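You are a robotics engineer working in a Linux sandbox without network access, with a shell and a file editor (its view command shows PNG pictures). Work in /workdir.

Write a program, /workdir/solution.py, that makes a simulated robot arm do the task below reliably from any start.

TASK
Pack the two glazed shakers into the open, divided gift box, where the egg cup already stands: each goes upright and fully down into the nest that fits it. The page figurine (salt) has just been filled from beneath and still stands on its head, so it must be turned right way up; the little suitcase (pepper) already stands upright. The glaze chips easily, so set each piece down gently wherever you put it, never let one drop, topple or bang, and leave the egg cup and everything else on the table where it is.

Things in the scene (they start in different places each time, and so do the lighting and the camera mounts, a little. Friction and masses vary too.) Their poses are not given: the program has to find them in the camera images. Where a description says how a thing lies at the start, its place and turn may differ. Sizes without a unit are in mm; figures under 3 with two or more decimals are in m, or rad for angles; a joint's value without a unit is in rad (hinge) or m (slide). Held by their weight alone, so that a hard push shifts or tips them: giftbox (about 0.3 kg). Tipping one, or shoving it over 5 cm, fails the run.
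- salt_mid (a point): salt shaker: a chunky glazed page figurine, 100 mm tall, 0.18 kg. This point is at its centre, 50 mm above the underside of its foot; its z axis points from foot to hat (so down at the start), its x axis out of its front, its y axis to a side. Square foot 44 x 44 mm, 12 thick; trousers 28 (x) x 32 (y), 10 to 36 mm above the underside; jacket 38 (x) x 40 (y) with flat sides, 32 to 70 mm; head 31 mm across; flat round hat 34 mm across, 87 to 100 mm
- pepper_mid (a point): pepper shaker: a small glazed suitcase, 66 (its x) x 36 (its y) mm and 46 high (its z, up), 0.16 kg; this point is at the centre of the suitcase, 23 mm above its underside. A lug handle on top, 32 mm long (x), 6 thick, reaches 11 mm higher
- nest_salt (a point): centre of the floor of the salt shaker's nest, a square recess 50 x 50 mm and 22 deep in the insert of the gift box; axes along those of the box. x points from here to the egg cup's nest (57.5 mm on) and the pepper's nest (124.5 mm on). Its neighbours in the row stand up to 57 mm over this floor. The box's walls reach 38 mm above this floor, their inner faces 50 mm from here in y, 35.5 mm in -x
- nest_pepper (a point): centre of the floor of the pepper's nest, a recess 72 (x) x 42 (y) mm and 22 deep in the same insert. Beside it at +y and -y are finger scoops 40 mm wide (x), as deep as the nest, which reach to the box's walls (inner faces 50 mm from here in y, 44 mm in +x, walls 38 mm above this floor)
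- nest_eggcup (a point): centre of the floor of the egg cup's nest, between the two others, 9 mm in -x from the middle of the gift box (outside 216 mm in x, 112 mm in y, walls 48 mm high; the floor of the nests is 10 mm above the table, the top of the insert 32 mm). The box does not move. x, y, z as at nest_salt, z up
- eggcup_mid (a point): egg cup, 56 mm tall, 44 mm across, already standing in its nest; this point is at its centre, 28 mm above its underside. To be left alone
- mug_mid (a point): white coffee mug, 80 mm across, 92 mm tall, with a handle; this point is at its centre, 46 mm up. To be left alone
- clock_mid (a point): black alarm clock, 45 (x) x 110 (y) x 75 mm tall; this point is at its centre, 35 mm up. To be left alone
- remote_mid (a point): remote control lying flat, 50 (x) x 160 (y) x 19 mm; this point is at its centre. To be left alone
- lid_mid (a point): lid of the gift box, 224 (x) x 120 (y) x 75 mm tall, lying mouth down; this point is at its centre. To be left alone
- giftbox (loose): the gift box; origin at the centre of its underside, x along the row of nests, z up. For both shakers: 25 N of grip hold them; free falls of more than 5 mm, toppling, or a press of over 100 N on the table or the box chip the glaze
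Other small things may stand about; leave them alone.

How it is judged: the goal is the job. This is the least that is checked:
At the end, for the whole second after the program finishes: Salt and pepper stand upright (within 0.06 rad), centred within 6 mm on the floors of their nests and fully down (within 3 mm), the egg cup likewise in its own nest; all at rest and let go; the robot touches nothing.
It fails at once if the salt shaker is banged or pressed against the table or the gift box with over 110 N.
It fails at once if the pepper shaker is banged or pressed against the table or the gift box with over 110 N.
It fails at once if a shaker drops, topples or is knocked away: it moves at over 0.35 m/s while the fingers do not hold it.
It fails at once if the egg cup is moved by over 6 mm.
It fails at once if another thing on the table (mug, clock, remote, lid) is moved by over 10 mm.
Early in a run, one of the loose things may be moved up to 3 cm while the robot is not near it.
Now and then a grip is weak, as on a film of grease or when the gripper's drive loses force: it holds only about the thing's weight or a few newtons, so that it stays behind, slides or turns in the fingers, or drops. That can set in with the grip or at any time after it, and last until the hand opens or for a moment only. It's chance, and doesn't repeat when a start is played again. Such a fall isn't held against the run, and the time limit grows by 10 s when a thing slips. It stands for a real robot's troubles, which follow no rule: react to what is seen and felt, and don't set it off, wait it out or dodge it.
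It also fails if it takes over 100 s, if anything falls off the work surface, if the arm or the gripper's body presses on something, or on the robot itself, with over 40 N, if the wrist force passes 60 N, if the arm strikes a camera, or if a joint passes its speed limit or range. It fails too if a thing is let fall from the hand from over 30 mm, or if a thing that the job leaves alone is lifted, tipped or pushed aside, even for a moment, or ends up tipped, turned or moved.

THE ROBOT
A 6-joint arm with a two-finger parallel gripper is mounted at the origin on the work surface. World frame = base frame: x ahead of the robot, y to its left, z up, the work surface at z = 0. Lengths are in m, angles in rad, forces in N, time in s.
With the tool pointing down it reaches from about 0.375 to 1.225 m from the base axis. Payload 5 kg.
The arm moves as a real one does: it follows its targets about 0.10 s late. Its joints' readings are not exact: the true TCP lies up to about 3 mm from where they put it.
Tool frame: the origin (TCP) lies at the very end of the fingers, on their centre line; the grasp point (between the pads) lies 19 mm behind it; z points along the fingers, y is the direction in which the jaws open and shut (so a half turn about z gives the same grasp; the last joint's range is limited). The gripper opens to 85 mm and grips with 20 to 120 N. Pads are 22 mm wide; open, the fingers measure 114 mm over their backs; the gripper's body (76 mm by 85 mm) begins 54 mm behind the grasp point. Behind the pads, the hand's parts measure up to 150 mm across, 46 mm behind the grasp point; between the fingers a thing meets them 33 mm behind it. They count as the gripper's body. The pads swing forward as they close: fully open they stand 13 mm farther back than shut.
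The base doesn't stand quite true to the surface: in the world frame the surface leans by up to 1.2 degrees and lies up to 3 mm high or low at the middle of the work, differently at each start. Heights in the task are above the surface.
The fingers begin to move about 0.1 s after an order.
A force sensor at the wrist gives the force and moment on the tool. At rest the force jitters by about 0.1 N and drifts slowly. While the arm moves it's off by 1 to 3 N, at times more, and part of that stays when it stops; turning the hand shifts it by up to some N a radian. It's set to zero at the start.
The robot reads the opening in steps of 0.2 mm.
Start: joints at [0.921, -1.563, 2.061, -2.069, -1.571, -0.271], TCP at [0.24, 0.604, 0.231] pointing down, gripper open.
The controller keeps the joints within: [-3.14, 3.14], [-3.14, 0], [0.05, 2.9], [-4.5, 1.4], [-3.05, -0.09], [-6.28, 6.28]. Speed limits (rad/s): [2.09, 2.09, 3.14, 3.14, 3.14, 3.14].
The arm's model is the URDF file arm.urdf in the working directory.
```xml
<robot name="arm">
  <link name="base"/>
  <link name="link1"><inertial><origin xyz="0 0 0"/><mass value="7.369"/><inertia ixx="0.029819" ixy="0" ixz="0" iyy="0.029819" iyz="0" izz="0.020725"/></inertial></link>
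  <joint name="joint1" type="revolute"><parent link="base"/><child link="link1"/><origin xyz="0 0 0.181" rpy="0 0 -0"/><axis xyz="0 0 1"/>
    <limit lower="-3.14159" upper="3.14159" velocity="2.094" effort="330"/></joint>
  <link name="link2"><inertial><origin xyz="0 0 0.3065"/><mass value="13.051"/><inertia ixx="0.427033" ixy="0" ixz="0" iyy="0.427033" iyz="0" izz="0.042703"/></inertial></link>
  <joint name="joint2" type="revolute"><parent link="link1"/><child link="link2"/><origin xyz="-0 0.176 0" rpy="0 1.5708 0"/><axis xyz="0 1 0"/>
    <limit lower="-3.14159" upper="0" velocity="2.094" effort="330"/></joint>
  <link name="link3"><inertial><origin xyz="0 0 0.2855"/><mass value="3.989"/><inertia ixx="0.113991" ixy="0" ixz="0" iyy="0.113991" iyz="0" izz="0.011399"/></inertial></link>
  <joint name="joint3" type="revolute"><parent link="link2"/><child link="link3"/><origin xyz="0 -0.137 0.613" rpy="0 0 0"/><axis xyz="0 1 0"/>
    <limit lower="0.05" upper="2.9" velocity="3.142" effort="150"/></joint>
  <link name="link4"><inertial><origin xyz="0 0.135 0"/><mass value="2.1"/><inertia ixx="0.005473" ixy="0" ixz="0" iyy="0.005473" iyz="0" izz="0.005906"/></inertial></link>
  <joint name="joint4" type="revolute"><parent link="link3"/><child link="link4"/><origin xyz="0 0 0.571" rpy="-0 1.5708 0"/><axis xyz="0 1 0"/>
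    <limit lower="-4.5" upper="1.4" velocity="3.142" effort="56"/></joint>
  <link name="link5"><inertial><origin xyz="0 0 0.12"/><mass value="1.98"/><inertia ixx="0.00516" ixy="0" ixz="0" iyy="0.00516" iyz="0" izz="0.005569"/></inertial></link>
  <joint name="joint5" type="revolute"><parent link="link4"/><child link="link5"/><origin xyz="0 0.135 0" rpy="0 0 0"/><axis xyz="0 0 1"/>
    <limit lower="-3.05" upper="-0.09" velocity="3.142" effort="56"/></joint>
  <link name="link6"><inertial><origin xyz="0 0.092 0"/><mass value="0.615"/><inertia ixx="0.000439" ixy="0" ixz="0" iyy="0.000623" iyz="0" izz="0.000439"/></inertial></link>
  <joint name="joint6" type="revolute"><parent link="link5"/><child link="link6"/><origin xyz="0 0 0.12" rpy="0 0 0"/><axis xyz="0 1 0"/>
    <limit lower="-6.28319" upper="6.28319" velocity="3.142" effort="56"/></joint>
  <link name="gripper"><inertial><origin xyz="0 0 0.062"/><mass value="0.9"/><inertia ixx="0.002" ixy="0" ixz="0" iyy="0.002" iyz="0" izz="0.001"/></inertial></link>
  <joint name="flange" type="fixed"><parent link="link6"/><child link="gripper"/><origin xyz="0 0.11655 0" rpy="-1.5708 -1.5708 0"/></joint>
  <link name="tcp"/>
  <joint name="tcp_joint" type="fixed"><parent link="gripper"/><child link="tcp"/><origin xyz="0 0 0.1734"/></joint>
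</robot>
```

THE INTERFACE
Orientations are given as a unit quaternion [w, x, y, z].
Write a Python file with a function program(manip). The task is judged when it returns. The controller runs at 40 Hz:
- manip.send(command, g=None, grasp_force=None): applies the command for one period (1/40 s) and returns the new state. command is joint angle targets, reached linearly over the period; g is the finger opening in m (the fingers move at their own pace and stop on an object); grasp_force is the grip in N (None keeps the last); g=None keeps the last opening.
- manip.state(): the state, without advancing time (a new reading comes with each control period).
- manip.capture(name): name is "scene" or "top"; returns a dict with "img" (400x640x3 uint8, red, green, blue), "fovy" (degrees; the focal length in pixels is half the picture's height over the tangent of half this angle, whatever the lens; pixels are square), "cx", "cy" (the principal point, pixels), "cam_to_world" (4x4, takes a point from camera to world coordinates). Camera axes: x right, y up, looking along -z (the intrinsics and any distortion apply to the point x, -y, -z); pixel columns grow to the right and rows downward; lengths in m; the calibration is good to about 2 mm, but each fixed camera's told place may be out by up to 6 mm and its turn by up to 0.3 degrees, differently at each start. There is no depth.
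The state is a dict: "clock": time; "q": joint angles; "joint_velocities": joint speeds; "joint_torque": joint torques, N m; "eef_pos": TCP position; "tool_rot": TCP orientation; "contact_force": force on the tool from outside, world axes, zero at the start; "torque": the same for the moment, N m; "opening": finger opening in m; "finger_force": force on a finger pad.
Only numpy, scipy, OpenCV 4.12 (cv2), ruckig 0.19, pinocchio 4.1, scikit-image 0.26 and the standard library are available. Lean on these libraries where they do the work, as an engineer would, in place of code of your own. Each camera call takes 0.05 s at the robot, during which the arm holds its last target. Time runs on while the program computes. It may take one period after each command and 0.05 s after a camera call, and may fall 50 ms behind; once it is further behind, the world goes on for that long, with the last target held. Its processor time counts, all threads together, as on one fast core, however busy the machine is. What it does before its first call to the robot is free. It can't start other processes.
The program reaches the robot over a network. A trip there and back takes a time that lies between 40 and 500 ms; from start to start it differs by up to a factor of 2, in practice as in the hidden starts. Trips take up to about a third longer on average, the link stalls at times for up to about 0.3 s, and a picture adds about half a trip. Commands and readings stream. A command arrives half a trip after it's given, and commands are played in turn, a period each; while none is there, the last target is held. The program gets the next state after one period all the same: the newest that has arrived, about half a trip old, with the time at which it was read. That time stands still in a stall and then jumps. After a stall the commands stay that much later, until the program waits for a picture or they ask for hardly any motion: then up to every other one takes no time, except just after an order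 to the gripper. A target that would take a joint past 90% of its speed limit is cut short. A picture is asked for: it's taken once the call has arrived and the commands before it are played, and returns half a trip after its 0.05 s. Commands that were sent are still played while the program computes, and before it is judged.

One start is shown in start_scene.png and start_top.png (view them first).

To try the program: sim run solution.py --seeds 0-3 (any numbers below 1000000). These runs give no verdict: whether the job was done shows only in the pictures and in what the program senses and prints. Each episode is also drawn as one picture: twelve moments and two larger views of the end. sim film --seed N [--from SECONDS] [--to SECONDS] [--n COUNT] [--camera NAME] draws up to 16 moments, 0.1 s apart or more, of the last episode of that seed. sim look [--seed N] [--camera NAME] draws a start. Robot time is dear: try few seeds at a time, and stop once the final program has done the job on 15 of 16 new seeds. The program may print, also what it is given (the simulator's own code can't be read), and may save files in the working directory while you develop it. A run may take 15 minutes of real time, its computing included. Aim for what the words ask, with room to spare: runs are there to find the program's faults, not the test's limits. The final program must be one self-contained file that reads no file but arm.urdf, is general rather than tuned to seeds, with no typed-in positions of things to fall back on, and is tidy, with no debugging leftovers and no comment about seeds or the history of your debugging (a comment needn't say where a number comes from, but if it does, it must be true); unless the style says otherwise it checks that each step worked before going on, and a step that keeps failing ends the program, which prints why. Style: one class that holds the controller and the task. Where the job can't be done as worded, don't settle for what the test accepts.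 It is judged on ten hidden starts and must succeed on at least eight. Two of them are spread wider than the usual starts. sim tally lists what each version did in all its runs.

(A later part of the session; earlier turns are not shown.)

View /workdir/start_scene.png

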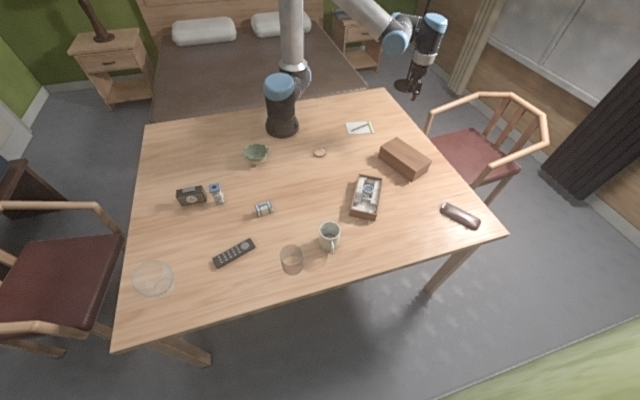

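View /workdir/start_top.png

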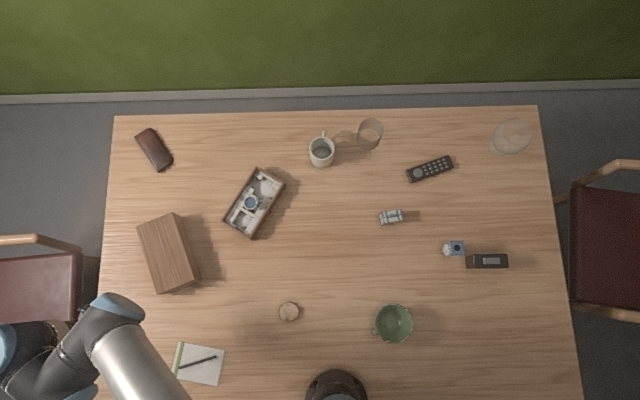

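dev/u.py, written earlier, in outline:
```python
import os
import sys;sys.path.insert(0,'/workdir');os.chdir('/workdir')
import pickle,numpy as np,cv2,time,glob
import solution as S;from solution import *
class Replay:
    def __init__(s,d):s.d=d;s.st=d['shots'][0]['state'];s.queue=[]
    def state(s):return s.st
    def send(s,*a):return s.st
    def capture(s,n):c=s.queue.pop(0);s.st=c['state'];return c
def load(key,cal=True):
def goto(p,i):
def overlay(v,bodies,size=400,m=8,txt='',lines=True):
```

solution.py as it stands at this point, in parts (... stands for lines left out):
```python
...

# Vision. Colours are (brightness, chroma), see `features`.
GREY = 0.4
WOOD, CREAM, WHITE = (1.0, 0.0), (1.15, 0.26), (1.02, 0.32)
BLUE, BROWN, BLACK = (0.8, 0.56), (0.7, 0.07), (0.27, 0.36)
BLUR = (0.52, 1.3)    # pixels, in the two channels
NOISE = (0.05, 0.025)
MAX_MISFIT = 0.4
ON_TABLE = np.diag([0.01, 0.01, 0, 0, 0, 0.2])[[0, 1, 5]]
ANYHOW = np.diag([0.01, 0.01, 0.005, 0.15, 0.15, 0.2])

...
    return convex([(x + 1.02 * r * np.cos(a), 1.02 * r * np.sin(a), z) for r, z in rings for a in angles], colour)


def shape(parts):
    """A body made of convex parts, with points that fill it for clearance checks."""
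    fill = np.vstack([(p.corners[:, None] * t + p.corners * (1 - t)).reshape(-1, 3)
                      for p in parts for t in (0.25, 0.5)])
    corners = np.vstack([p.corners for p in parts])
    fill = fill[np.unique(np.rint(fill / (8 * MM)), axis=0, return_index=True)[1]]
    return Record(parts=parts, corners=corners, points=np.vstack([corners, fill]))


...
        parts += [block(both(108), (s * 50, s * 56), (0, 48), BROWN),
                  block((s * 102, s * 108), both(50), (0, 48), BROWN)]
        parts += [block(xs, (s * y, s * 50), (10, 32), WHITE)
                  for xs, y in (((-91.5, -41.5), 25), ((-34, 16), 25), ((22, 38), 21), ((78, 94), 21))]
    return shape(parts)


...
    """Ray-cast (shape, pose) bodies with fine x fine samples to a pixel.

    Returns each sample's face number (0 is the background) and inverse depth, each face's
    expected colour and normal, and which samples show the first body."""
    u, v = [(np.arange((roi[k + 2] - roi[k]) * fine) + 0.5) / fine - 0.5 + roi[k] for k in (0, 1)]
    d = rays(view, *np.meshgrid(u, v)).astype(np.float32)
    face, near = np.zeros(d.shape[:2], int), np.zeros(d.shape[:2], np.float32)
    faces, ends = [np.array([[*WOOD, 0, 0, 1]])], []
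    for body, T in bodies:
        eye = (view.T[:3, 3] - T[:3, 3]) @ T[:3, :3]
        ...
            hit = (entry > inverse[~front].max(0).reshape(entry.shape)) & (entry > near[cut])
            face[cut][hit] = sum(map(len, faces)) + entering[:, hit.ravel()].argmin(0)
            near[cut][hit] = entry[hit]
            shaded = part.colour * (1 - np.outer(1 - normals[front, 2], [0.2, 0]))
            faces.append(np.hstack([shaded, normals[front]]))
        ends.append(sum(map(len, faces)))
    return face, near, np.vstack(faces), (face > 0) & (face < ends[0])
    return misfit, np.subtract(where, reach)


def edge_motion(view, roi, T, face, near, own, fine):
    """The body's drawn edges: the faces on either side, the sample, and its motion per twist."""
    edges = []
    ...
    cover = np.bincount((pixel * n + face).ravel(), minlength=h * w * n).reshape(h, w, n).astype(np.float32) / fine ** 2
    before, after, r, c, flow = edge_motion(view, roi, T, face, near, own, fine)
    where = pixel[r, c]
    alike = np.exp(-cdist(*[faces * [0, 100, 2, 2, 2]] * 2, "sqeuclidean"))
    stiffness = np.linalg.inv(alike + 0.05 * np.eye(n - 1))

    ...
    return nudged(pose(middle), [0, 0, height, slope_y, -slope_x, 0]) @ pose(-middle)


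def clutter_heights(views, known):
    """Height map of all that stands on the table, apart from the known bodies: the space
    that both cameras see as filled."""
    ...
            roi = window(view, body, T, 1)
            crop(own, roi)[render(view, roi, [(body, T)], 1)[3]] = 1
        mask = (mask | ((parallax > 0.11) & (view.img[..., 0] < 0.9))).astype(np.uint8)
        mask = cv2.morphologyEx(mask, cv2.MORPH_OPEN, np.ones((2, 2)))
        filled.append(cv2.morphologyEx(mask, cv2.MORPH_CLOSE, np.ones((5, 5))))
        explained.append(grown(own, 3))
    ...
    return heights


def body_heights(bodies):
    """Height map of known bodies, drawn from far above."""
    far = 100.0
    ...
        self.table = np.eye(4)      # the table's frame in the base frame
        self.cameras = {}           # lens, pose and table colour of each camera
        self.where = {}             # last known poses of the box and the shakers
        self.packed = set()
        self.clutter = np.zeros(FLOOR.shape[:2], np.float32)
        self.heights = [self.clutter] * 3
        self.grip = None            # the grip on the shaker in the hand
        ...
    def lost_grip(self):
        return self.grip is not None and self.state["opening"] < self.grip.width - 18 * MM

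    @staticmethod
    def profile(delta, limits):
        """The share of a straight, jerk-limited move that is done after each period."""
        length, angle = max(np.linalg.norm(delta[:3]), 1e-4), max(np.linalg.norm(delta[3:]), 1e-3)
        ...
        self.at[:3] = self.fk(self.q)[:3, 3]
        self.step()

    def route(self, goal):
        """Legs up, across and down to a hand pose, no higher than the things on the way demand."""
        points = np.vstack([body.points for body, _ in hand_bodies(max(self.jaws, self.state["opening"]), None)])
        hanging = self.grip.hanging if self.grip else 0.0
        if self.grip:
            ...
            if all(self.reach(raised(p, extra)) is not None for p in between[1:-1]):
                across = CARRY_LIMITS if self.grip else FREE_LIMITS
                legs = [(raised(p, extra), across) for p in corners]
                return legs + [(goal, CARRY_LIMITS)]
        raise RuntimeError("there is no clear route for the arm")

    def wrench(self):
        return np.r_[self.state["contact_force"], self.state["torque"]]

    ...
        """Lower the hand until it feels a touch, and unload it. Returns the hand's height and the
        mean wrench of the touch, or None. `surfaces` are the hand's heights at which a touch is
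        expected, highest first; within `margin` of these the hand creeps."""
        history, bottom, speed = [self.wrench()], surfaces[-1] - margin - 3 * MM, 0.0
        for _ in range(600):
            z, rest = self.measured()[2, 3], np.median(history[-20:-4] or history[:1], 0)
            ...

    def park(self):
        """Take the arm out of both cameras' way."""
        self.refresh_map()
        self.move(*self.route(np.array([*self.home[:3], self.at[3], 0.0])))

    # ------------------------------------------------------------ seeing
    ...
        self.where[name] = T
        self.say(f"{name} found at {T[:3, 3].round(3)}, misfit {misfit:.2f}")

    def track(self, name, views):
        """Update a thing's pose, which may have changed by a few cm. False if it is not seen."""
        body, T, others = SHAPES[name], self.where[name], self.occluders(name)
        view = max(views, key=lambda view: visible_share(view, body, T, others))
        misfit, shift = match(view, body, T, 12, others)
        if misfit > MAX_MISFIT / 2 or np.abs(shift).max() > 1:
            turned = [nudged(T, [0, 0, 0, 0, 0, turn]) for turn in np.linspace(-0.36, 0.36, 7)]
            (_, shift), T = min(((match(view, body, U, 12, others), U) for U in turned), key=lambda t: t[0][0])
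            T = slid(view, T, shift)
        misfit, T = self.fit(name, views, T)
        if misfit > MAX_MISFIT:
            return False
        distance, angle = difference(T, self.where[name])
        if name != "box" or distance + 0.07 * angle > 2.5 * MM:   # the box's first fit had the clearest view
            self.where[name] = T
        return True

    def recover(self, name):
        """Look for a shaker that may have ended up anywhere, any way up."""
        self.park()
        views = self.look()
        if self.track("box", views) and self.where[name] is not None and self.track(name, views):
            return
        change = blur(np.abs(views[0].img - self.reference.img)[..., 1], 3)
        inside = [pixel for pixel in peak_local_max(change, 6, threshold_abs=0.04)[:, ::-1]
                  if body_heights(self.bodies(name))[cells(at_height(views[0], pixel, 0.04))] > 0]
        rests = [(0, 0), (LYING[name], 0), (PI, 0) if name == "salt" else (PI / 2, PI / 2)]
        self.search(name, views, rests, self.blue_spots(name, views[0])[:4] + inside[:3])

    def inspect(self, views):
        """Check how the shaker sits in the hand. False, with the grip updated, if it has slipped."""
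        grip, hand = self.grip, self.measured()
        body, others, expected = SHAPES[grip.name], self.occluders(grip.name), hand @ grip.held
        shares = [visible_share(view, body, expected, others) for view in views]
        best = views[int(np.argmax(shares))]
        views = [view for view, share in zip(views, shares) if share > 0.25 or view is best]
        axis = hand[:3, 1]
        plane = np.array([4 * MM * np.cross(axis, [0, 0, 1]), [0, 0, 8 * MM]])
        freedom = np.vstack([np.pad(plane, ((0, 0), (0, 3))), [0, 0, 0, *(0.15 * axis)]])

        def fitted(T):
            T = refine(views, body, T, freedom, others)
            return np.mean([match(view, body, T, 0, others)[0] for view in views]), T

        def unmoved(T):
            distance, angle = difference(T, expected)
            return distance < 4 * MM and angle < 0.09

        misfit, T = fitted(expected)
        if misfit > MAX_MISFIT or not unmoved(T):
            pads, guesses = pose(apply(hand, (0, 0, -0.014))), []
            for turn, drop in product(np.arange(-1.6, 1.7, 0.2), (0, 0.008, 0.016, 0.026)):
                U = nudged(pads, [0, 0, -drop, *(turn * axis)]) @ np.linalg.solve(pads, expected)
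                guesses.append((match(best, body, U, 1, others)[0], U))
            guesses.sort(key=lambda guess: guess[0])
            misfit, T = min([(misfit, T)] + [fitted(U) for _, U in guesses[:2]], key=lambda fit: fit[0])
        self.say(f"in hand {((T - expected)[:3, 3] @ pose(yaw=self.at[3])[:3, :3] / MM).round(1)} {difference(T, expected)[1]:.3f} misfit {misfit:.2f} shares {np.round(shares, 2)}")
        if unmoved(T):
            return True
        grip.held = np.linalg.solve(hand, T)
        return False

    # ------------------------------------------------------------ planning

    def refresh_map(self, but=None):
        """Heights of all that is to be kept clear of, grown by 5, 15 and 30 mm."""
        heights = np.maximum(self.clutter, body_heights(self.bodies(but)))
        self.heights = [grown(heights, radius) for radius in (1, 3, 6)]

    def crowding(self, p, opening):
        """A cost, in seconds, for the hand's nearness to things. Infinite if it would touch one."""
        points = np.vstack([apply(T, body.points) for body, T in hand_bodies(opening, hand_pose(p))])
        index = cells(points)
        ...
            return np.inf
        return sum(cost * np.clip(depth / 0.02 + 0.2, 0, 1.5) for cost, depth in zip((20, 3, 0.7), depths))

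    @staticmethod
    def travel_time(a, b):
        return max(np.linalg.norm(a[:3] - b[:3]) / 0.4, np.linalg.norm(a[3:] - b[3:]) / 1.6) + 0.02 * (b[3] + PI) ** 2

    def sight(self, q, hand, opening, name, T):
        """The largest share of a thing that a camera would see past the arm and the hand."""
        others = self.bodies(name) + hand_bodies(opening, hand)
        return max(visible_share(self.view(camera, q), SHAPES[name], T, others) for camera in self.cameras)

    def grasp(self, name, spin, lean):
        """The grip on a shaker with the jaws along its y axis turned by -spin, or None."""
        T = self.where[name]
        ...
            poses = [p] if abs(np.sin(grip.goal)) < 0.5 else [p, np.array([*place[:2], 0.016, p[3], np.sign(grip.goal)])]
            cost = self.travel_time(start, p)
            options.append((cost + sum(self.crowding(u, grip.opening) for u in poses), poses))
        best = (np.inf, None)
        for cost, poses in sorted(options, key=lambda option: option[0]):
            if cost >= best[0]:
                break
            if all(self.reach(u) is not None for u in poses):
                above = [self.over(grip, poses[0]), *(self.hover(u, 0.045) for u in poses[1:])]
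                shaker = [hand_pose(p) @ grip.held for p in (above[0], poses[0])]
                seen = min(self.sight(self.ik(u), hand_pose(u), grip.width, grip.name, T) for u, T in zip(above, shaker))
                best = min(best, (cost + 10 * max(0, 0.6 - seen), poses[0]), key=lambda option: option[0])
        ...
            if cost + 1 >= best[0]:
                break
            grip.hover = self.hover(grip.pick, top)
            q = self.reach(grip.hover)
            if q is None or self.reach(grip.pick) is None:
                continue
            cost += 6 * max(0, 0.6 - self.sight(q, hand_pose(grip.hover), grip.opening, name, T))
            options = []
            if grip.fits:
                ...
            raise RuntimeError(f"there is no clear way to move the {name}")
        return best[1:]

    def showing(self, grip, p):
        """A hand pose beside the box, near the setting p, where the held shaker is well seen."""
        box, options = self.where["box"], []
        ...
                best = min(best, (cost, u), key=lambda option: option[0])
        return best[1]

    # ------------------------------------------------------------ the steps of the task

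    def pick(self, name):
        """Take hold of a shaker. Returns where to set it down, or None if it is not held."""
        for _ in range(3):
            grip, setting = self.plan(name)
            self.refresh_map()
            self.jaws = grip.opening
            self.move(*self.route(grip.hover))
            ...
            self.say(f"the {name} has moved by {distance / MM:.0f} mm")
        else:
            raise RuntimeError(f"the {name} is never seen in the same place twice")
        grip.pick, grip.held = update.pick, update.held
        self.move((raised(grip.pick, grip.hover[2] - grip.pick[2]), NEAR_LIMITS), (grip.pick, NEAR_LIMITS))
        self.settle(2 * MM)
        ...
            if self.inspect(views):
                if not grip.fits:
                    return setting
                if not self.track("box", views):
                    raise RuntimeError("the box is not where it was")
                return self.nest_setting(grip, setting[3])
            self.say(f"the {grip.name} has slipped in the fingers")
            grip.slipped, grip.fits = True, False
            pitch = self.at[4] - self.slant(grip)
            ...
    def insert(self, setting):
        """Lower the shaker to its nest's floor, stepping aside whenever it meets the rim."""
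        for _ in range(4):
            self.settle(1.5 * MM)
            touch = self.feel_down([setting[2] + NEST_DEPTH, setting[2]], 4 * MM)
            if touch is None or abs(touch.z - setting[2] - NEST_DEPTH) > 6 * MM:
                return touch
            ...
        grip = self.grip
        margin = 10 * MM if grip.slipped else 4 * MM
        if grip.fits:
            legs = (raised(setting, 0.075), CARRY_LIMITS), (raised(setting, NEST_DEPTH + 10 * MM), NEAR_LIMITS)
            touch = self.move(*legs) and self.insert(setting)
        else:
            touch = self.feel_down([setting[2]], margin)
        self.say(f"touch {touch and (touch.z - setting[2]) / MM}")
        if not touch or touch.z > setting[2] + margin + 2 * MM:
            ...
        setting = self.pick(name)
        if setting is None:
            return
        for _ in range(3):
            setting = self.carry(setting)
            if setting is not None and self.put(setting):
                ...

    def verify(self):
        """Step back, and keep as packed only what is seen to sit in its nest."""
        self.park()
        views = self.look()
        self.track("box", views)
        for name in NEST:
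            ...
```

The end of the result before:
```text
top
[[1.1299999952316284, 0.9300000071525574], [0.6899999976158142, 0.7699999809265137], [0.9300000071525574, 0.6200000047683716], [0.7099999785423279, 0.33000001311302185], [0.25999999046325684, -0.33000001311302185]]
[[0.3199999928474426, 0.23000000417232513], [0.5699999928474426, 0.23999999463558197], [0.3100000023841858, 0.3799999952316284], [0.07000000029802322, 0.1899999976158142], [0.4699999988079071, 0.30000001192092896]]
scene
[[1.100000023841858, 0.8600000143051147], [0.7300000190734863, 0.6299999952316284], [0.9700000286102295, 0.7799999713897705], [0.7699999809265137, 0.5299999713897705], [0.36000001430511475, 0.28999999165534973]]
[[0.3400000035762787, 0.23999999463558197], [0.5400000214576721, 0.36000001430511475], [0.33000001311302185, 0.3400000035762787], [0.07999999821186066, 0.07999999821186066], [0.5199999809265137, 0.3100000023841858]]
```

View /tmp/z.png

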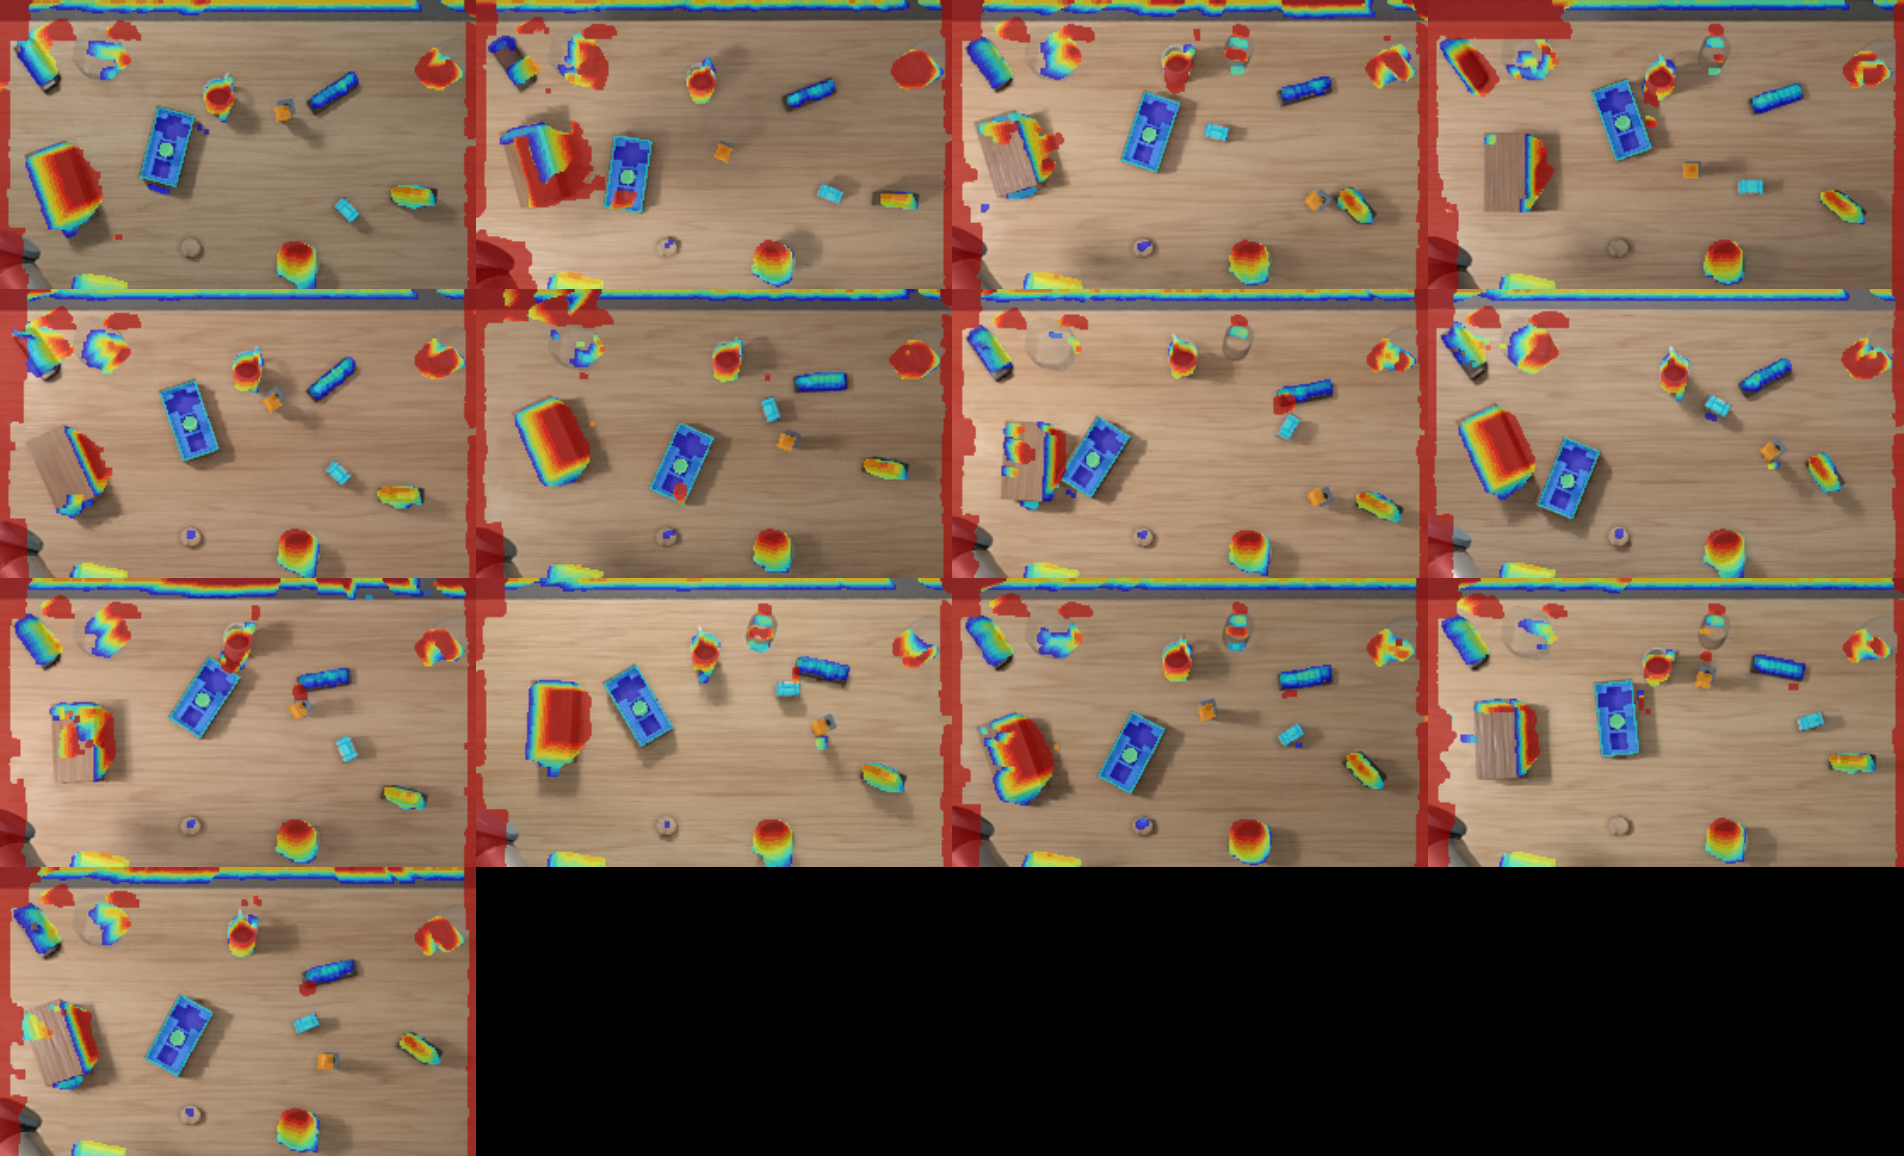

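```bash
cd /workdir; python3 - <<'E'
s=open('solution.py').read()
def rep(a,b,new):
    global s
    i=s.index(a);j=s.index(b,i);s=s[:i]+new+s[j:]
def sub(a,b):
    global s
    assert a in s,a
    s=s.replace(a,b)
rep("def clutter_heights","def body_heights",'''def clutter_mask(view, other, known):
    """Where a picture shows unknown things, and where it shows the known bodies."""
    size, corners = view.img.shape[1::-1], FLOOR[[0, 0, -1, -1], [0, -1, -1, 0]]
    own = np.zeros(size[::-1], np.uint8)
    for body, T in known:
        roi = window(view, body, T, 1)
        crop(own, roi)[render(view, roi, [(body, T)], 1)[3]] = 1
    own = grown(own, 2)
    # Glass and wooden things differ from what the other camera sees there, which shadows do not.
    warp = cv2.getPerspectiveTransform(*(project(v, corners)[0].astype(np.float32) for v in (other, view)))
    parallax = blur(cv2.warpPerspective(other.img[..., 0], warp, size) - view.img[..., 0], 1)
    redness = blur((view.rgb / view.wood) @ [1, -1, 0], 1)
    bright = view.img[..., 0]
    mask = ((blueness(view.img) > 0.08) | (bright < 0.45) | ((redness > 0.04) & (bright > 0.65))
            | ((parallax > 0.09) & (bright < 0.92)))
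    mask = cv2.morphologyEx((mask & (own == 0)).astype(np.uint8), cv2.MORPH_OPEN, np.ones((2, 2)), anchor=(0, 0))
    mask = cv2.morphologyEx(mask, cv2.MORPH_CLOSE, np.ones((3, 3)))
    for outline in cv2.findContours(mask, cv2.RETR_LIST, cv2.CHAIN_APPROX_SIMPLE)[0]:
        if max(cv2.boundingRect(outline)[2:]) < 110:
            cv2.fillConvexPoly(mask, cv2.convexHull(outline), 1)
    return np.dstack([mask, own])


def clutter_heights(views, known):
    """Height map of all that stands on the table, apart from the known bodies: the space that
    both cameras see as filled and that has support from below."""
    masks = [clutter_mask(view, other, known) for view, other in (views, views[::-1])]
    heights = np.zeros(FLOOR.shape[:2], np.float32)
    support = (grown(body_heights(known), 1) == 0).astype(np.uint8)
    allowed = support > 0
    for z in np.arange(0.005, 0.13, 0.01):
        a, b = (sample(view, mask, FLOOR + [0, 0, z]) > 0 for view, mask in zip(views, masks))
        inside = a.any(2) & b.any(2) & (a[..., 0] | b[..., 0]) & allowed & (support > 0)
        inside = cv2.morphologyEx(inside.astype(np.uint8), cv2.MORPH_OPEN, np.ones((3, 3)))
        heights[inside > 0] = z + 0.005
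        if z > 0.02:
            support = grown(inside, 1)
    return heights


''')
sub("anchor=(0, 0))",")");sub("np.ones((2, 2)), )","np.ones((2, 2)))")
sub("""WOOD, CREAM, WHITE = (1.0, 0.0), (1.15, 0.26), (1.02, 0.32)
BLUE, BROWN, BLACK = (0.8, 0.56), (0.7, 0.07), (0.27, 0.36)""","""WOOD, CREAM, WHITE = (1.0, 0.0), (1.12, 0.31), (0.96, 0.33)
BLUE, BROWN, BLACK = (0.76, 0.55), (0.72, 0.08), (0.27, 0.36)""")
sub("""            shaded = part.colour * (1 - np.outer(1 - normals[front, 2], [0.2, 0]))
""","""            shaded = part.colour * (1 - np.outer(1 - normals[front, 2].clip(-0.3), [0.21, 0.2]))
""")
sub("""            faces.append(np.hstack([shaded, normals[front]]))""","""            faces.append(np.hstack([shaded, normals[front], np.full((len(shaded), 1), sum(part.colour))]))""")
sub("np.array([[*WOOD, 0, 0, 1]])","np.array([[*WOOD, 0, 0, 1, 0]])")
sub("faces * [0, 100, 2, 2, 2]","faces[:, 2:] * [2, 2, 2, 200]")
sub("expected colour and normal, and","expected colour, normal and material, and")
sub("NOISE = (0.05, 0.025)\n","")
sub('''def shape(parts):
    """A body made of convex parts, with points that fill it for clearance checks."""''','''def shape(parts, noise=(0.07, 0.025)):
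    """A body made of convex parts, with points that fill it for clearance checks. `noise` is how
    far its picture may stray from the drawing, in brightness and chroma."""''')
sub("points=np.vstack([corners, fill]))","points=np.vstack([corners, fill]), noise=noise)")
sub('''((78, 94), 21))]
    return shape(parts)''','''((78, 94), 21))]
    return shape(parts, noise=(0.3, 0.025))   # the walls cast sharp shadows on the insert''')
sub("NOISE[k]","body.noise[k]")
sub("def edge_motion",'''def unexplained(view, centre, bodies):
    """How much the surroundings of a point differ from a drawing of the bodies."""
    roi = window(view, Record(corners=np.array(list(product(*[both(0.08)] * 3)))), pose(centre), 0)
    face, _, faces, _ = render(view, roi, bodies, 2)
    gap = 0.85 * blur(blueness(halve(faces[face, :2])), 1.3) - blur(blueness(crop(view.img, roi)), 0.8)
    return (np.minimum(gap ** 2, 0.05) * crop(view.free, roi)).sum()


def edge_motion''')
rep("    def track(self","    # ------------------------------------------------------------ planning",'''    def track(self, name, views):
        """The misfit and pose of a thing that may have been moved by a few cm."""
        body, T, others = SHAPES[name], self.where[name], self.occluders(name)
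        view = max(views, key=lambda view: visible_share(view, body, T, others))
        misfit, shift = match(view, body, T, 12, others)
        if misfit > GOOD_MISFIT or np.abs(shift).max() > 1:
            turned = [nudged(T, [0, 0, 0, 0, 0, turn]) for turn in np.linspace(-0.36, 0.36, 7)]
            (_, shift), T = min(((match(view, body, U, 12, others), U) for U in turned), key=lambda t: t[0][0])
            T = slid(view, T, shift)
        return self.fit(name, views, T)

    def watch_box(self, views):
        """Take a new pose for the box if it has moved, or if it is seen better than before."""
        seen = [visible_share(view, SHAPES["box"], self.where["box"], self.occluders("box")) for view in views]
        if max(seen) < 0.5:
            return
        misfit, T = self.track("box", views)
        if misfit > MAX_MISFIT:
            raise RuntimeError("the box is not where it was")
        distance, angle = difference(T, self.where["box"])
        clarity = np.dot(seen, (2, 1))   # the top camera shows it best
        self.say(f"box {distance / MM:.1f} {angle:.3f} {misfit:.2f} {np.round(seen, 2)}")
        if distance + 0.07 * angle > 7 * MM - 1.6 * MM * clarity or clarity > self.box_clarity:
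            self.where["box"], self.box_clarity = T, clarity

    def recover(self, name):
        """Step back and look for a shaker that may have ended up anywhere, any way up."""
        self.where.pop(name)
        self.park()
        views = self.look()
        self.watch_box(views)
        change = blur(np.abs(views[0].img - self.reference.img)[..., 1], 3)
        box = body_heights([(SHAPES["box"], self.where["box"])])
        inside = [pixel for pixel in peak_local_max(change, 6, threshold_abs=0.03)[:, ::-1]
                  if box[cells(at_height(views[0], pixel, 0.04))] > 0]
        rests = [(0, 0), (LYING[name], 0), (PI, 0) if name == "salt" else (PI / 2, PI / 2)]
        self.search(name, views, rests, self.blue_spots(name, views[0])[:5] + inside[:3])

    def inspect(self, views):
        """Measure how the shaker sits in the hand. False if it has slipped."""
        grip, hand = self.grip, self.measured()
        body, others, expected = SHAPES[grip.name], self.occluders(grip.name), hand @ grip.held
        axis, pads = hand[:3, 1], pose(apply(hand, (0, 0, -0.014)))
        plane = hand[:3, [0, 2]].T
        freedom = np.vstack([np.pad(4 * MM * plane, ((0, 0), (0, 3))), [0, 0, 0, *(0.08 * axis)]])
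        shares = [visible_share(view, body, expected, others) for view in views]
        best = max(zip(shares, views), key=lambda pair: self.clearness([pair], hand))[1]
        views = [view for view, share in zip(views, shares) if share > 0.3 or view is best]

        def gap(T):
            return sum(unexplained(view, pads[:3, 3], [(body, T), *others]) for view in views)

        def turned(angle):
            T = nudged(pads, [0, 0, 0, *(angle * axis)]) @ np.linalg.solve(pads, expected)
            pixels = project(best, T[:3, 3] + np.vstack([np.zeros(3), 0.01 * plane]))[0]
            J = (pixels[1:] - pixels[0]).T
            slide = np.linalg.solve(J.T @ J + 0.05 * np.eye(2), J.T @ match(best, body, T, 7, others)[1])
            return nudged(T, [*(0.01 * slide @ plane), 0, 0, 0])

        T = refine(views, body, expected, freedom, others)
        guesses = sorted(map(turned, np.arange(-1.6, 1.7, 0.2)), key=gap)
        rival = min((refine(views, body, U, freedom, others) for U in guesses[:2]), key=gap)
        self.say(f"gaps {gap(T):.2f} {gap(rival):.2f} clear {self.clearness(zip(shares, views), hand):.2f}")
        if gap(rival) < 0.8 * gap(T):
            T = rival
        distance, angle = difference(T, expected)
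        self.say(f"in hand {((T - expected)[:3, 3] @ pose(yaw=self.at[3])[:3, :3] / MM).round(1)} {angle:.3f} shares {np.round(shares, 2)}")
        grip.held = np.linalg.solve(hand, T)
        return distance < 8 * MM and angle < 0.12

''')
sub("MAX_MISFIT = 0.4\n","GOOD_MISFIT, MAX_MISFIT = 0.3, 0.5\n")
sub("        self.packed = set()\n","        self.box_clarity = 3.0      # how well the box was seen when its pose was taken\n        self.packed = set()\n")
rep("    def sight(self","    def grasp(self",'''    def sight(self, p, opening, name, T):
        """For each camera, the share of a shaker that it would see with the hand at p, and its view."""
        others, q = self.bodies(name) + hand_bodies(opening, hand_pose(p)), self.ik(p)
        views = [self.view(camera, q) for camera in self.cameras]
        return [(visible_share(view, SHAPES[name], T, others), view) for view in views]

    @staticmethod
    def clearness(sights, hand):
        """How well (share, view) pairs show a slide between the pads, in its worst direction."""
        information = np.zeros((2, 2))
        for share, view in sights:
            line = view.T[:3, 3] - hand[:3, 3]
            along = line @ hand[:3, [0, 2]] / np.linalg.norm(line)
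            information += share * (np.eye(2) - np.outer(along, along))
        return np.linalg.eigvalsh(information)[0]

''')
rep("        best = (np.inf, None)\n        for cost, poses in sorted","    @staticmethod\n    def hover",'''        for cost, poses in sorted(options, key=lambda option: option[0]):
            if np.isfinite(cost) and all(self.reach(raised(u, z)) is not None for u in poses for z in (0, 0.08)):
                return cost, poses[0]
        return np.inf, None

''')
rep("    @staticmethod\n    def over","    def plan(","")
sub('''            q = self.reach(grip.hover)
            if q is None or self.reach(grip.pick) is None:
                continue
            cost += 6 * max(0, 0.6 - self.sight(q, hand_pose(grip.hover), grip.opening, name, T))''','''            if self.reach(grip.hover) is None or self.reach(grip.pick) is None:
                continue
            cost += 8 * max(0, 0.6 - max(share for share, _ in self.sight(grip.hover, grip.opening, name, T)))''')
rep("    def showing(self","    # ------------------------------------------------------------ the steps",'''    def showing(self, grip, setting):
        """A hand pose over bare table, leaning as for the setting, in which the grip is well seen."""
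        places = self.free_places(self.at) if grip.fits else [setting]
        height = max(grip.hanging + 0.02, setting[2] + 0.02)
        options = [np.array([*place[:2], height, setting[3] + turn, setting[4]])
                   for place, turn in product(places[:3], np.arange(-5, 7) * PI / 6)]
        best = (np.inf, None)
        for cost, p in sorted(((self.travel_time(self.at, p) + self.travel_time(p, setting), p) for p in options),
                              key=lambda option: option[0]):
            if cost < best[0] and self.reach(p) is not None:
                clear = self.clearness(self.sight(p, grip.width, grip.name, hand_pose(p) @ grip.held), hand_pose(p))
                cost += 20 * max(0, 0.22 - clear) + 4 * max(0, 0.4 - clear) + self.crowding(p, grip.width)
                best = min(best, (cost, p), key=lambda option: option[0])
        if best[1] is None:
            raise RuntimeError(f"there is no room to look at the {grip.name}")
        return best[1]

''')
rep("        for _ in range(3):\n            grip, setting = self.plan","        grip.pick, grip.held = update",'''        acceptable = GOOD_MISFIT
        for _ in range(4):
            grip, setting = self.plan(name)
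            self.travel(grip.hover, grip.opening)
            misfit, T = self.track(name, self.look())
            if misfit > acceptable:
                self.say(f"the {name} is not seen clearly where it was {misfit:.2f}")
                self.recover(name)
                acceptable = MAX_MISFIT
                continue
            (distance, angle), self.where[name] = difference(T, self.where[name]), T
            self.say(f"track {distance:.4f} {angle:.3f} {misfit:.2f} pick {grip.pick.round(3)} set {setting.round(3)}")
            update = self.grasp(name, grip.spin, grip.pick[4])
            if update and distance < 8 * MM and angle < 0.2:
                break
            self.say(f"the {name} has moved by {distance / MM:.0f} mm")
        else:
            raise RuntimeError(f"the {name} is never seen in the same place twice")
''')
rep("            self.refresh_map()\n            if not self.move(*self.route((self.showing",'''            self.say(f"the {grip.name} has slipped in the fingers")''','''            self.refresh_map()
            if not self.travel(self.showing(grip, setting)):
                return None
            views = self.look()
            if self.lost_grip():
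                return None
            if self.inspect(views):
                if grip.fits:
                    self.watch_box(views)
                    return self.nest_setting(grip, setting[3])
                return self.setting(grip, grip.place, setting[3])
''')
sub("                return cost, poses[0]\n","                grip.place = (hand_pose(poses[0]) @ grip.held)[:3, 3] * [1, 1, 0]\n                return cost, poses[0]\n")
sub('''            legs = (raised(setting, 0.075), CARRY_LIMITS), (raised(setting, NEST_DEPTH + 10 * MM), NEAR_LIMITS)
            touch = self.move(*legs) and self.insert(setting)
        else:
            touch = self.feel_down([setting[2]], margin)''','''            touch = self.travel(raised(setting, NEST_DEPTH + 0.025)) and self.insert(setting)
        else:
            touch = self.travel(raised(setting, 0.035)) and self.feel_down([setting[2]], margin)''')
sub('''        history, bottom, speed = [self.wrench()]''','''        self.settle(1.5 * MM)
        history, bottom, speed = [self.wrench()]''')
sub("            self.settle(1.5 * MM)\n            touch = self.feel_down([setting[2] + NEST","            touch = self.feel_down([setting[2] + NEST")
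sub('''    def route(self, goal):''','''    def route(self, goal, opening):''')
sub('''hand_bodies(max(self.jaws, self.state["opening"]), None)''','''hand_bodies(max(opening, self.state["opening"]), None)''')
sub('''legs + [(goal, CARRY_LIMITS)]''','''legs + [(goal, NEAR_LIMITS if self.grip else CARRY_LIMITS)]''')
sub('''    def wrench(self):''','''    def travel(self, goal, opening=0.0):
        """Go to a hand pose over everything else, and open the jaws, if asked, once they are clear."""
        self.refresh_map()
        legs = self.route(goal, opening)
        if opening:
            self.move(legs.pop(0))
            self.jaws = opening
        return self.move(*legs)

    def wrench(self):''')
sub('''        self.refresh_map()
        self.move(*self.route(np.array([*self.home[:3], self.at[3], 0.0])))''','''        self.travel(np.array([*self.home[:3], self.at[3], 0.0]))''')
sub('''        self.track("box", views)
        for name in NEST:''','''        self.watch_box(views)
        for name in NEST:''')
sub('''        self.where.pop(name)
        self.park()
''','''        self.park()
        self.where.pop(name)
''')
open('solution.py','w').write(s)
E
sed -i 's/p.where=p.d\[.shots.\]\[6\]\[.where.\]$/&;p.clutter=clutter_heights(V,p.bodies())/' dev/t12.py; sed -i '/^for cam in/,$d' dev/t12.py; python3 dev/t12.py
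cat > dev/t13.py <<'E'
from u import *
from multiprocessing import Pool
import io,contextlib
keys=sys.argv[1:]
def one(key):
    p=load(key);N=len(p.d['shots'])//2;b=io.StringIO();rng=np.random.default_rng(0)
    with contextlib.redirect_stdout(b):
      print(key)
      for i in range(3,N):
        if (key=='34122' and 12<i<18) or (key=='34237' and i>13):continue
        V=goto(p,i)
        if p.grip:
            t=time.time();p.inspect(V);t=time.time()-t;true=p.grip.held.copy();say=p.say;p.say=lambda t:None;E=[]
            for k in range(4):
                P=pose((0,0,-.014));p.grip.held=nudged(P,[rng.uniform(-.01,.01),0,rng.uniform(-.015,.005),0,rng.uniform(-1,1)*(k>1),0])@np.linalg.inv(P)@true
                p.inspect(V);d,a=difference(true,p.grip.held);E.append(f'{d*1000:.0f}mm/{a:.2f}')
            p.say=say;print('      ',p.grip.name,f'{t:.2f}s',E)
        else:
            n=[n for n in NEST if n not in p.packed]
            if n:
                m,T=p.track(n[0],V);o=[]
                W=p.where[n[0]]
                for pitch in (0,LYING[n[0]],PI):
                    p.where[n[0]]=resting(SHAPES[n[0]],pose(W[:3,3],heading(W)+1.57,pitch));o.append(p.track(n[0],V)[0])
                print('track',n[0],round(m,2),np.round(o,2),round(W[2,2]))
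    return b.getvalue()
with Pool(4) as P:print(''.join(P.map(one,keys)))
E
python3 dev/t13.py 34237 39882 59992 34122 40547
```

View /tmp/z.png

```text
34237
track salt 0.12 [0.41 0.75 0.12] -1
 11.4 s  gaps 4.69 4.69 clear 0.33
 11.4 s  in hand [-2.7 -0.  -2.3] 0.001 shares [0.42 0.89]
       salt 0.60s ['3mm/0.01', '0mm/0.00', '0mm/0.00', '2mm/0.01']
track salt 0.22 [1.02 0.94 0.77] 0
track salt 0.21 [ inf 0.86 0.73] 0
 20.2 s  gaps 22.08 22.06 clear 0.38
 20.2 s  in hand [-5.  -0.  -1.6] 0.014 shares [0.82 0.9 ]
       salt 0.60s ['1mm/0.03', '0mm/0.00', '0mm/0.01', '1mm/0.02']
 21.9 s  gaps 10.88 10.88 clear 0.36
 21.9 s  in hand [ 0.1 -0.  -1.6] 0.011 shares [0.81 0.86]
       salt 0.51s ['0mm/0.00', '1mm/0.00', '0mm/0.00', '0mm/0.00']
track salt 0.09 [0.08 0.23 0.24] 1
 30.9 s  gaps 6.23 6.18 clear 0.00
 30.9 s  in hand [0.4 0.  0.7] 0.005 shares [0.   0.74]
       salt 0.34s ['0mm/0.00', '1mm/0.00', '1mm/0.01', '5mm/0.10']
track pepper 0.05 [0.46 0.28 0.42] 1
 44.7 s  gaps 9.97 9.61 clear 0.00
 44.7 s  in hand [ 0.8 -0.   1.1] 0.047 shares [0.   0.83]
       pepper 0.35s ['3mm/0.05', '2mm/0.04', '8mm/0.15', '19mm/0.84']
39882
track salt 0.16 [0.49 0.8  0.16] -1
 10.4 s  gaps 6.28 6.22 clear 0.09
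 10.4 s  in hand [ 1.1 -0.  -2.2] 0.008 shares [0.23 0.87]
       salt 0.20s ['1mm/0.00', '2mm/0.00', '0mm/0.00', '0mm/0.01']
track salt 0.13 [0.77 0.56 0.79] 0
 19.4 s  gaps 10.87 10.83 clear 0.00
 19.4 s  in hand [-2.1  0.  -0.4] 0.015 shares [0.   0.63]
       salt 0.24s ['1mm/0.00', '0mm/0.00', '0mm/0.01', '0mm/0.01']
track pepper 0.21 [0.3  0.63 0.4 ] 1
 51.1 s  gaps 25.47 25.47 clear 0.01
 51.1 s  in hand [0.7 0.  1. ] 0.013 shares [0.04 0.68]
       pepper 0.30s ['2mm/0.01', '1mm/0.00', '15mm/0.53', '12mm/0.41']
59992
track salt 0.09 [0.38 0.65 0.09] -1
 10.1 s  gaps 27.67 27.65 clear 0.41
 10.1 s  in hand [ 0.9  0.  -0.9] 0.014 shares [0.99 0.86]
       salt 0.39s ['0mm/0.00', '0mm/0.00', '0mm/0.01', '0mm/0.01']
track salt 0.15 [0.5  0.2  0.75] 0
 19.3 s  gaps 23.63 23.63 clear 0.32
 19.3 s  in hand [1.8 0.  0.3] 0.017 shares [0.95 0.67]
       salt 0.37s ['1mm/0.00', '0mm/0.00', '0mm/0.00', '1mm/0.00']
track pepper 0.13 [0.26 0.39 0.43] 1
track pepper 0.13 [0.24 0.28 0.17] 1
 47.9 s  gaps 7.01 6.83 clear 0.00
 47.9 s  in hand [ 2.9  0.  -1.2] 0.064 shares [0.   0.93]
       pepper 0.37s ['2mm/0.02', '2mm/0.01', '9mm/0.78', '1mm/0.15']
34122
track salt 0.21 [0.56 0.61 0.22] -1
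track salt 0.09 [0.31 0.99 0.09] -1
 12.8 s  gaps 15.08 15.05 clear 0.41
 12.8 s  in hand [ 2.1  0.  -0.8] 0.010 shares [1.   0.97]
       salt 0.59s ['1mm/0.00', '0mm/0.01', '0mm/0.00', '0mm/0.01']
track salt 0.22 [0.46 0.22 0.55] 0
 23.1 s  gaps 17.54 17.54 clear 0.34
 23.1 s  in hand [ 4.2  0.  -2.2] 0.010 shares [0.84 0.97]
       salt 0.47s ['1mm/0.01', '1mm/0.01', '28mm/0.76', '9mm/0.36']
 24.9 s  gaps 12.53 12.53 clear 0.32
 24.9 s  in hand [ 1. -0. -0.] 0.017 shares [0.77 0.95]
       salt 0.41s ['0mm/0.00', '0mm/0.00', '10mm/0.23', '8mm/0.18']
track salt 0.24 [0.24 0.29 0.33] 1
 33.6 s  gaps 7.65 7.34 clear 0.00
 33.6 s  in hand [ 2.1  0.  -2. ] 0.030 shares [0.   0.94]
       salt 0.21s ['3mm/0.00', '1mm/0.01', '2mm/0.02', '7mm/0.01']
track pepper 0.14 [0.47 0.44 0.62] 1
 62.3 s  gaps 15.06 14.92 clear 0.01
 62.3 s  in hand [-0.2  0.   2.5] 0.015 shares [0.11 0.61]
       pepper 0.41s ['2mm/0.03', '2mm/0.01', '9mm/0.07', '19mm/0.77']
 76.0 s  gaps 6.02 5.92 clear 0.31
 76.0 s  in hand [-0.  -0.   0.1] 0.008 shares [0.45 0.69]
       pepper 0.49s ['1mm/0.00', '1mm/0.01', '1mm/0.05', '11mm/0.87']
track pepper 0.1 [0.2  0.32 0.34] 1
 85.0 s  gaps 16.02 15.68 clear 0.00
 85.0 s  in hand [ 1.8  0.  -0.3] 0.007 shares [0.   0.73]
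       pepper 0.35s ['5mm/0.01', '1mm/0.02', '15mm/0.42', '11mm/0.48']
40547
track salt 0.14 [0.42 1.01 0.14] -1
track salt 0.13 [0.44 0.63 0.13] -1
 12.2 s  gaps 21.76 21.72 clear 0.39
 12.2 s  in hand [-2.7  0.  -3.2] 0.038 shares [1.   0.81]
       salt 0.41s ['0mm/0.00', '0mm/0.00', '0mm/0.01', '1mm/0.01']
 14.2 s  gaps 37.25 37.19 clear 0.42
 14.2 s  in hand [-0.4 -0.   1.5] 0.014 shares [0.98 0.9 ]
       salt 0.62s ['3mm/0.14', '0mm/0.01', '1mm/0.03', '0mm/0.04']
track salt 0.16 [0.52 0.64 0.73] 0
 24.8 s  gaps 21.87 21.85 clear 0.31
 24.8 s  in hand [-1.7 -0.  -0.1] 0.020 shares [0.91 0.66]
       salt 0.55s ['0mm/0.00', '0mm/0.00', '0mm/0.00', '0mm/0.00']
track pepper 0.09 [0.2  0.36 0.1 ] 1
 47.3 s  gaps 5.76 4.70 clear 0.00
 47.3 s  in hand [ 1.9 -0.   0.2] 0.002 shares [0.   0.88]
       pepper 0.35s ['2mm/0.00', '1mm/0.01', '2mm/0.09', '20mm/1.41']
```

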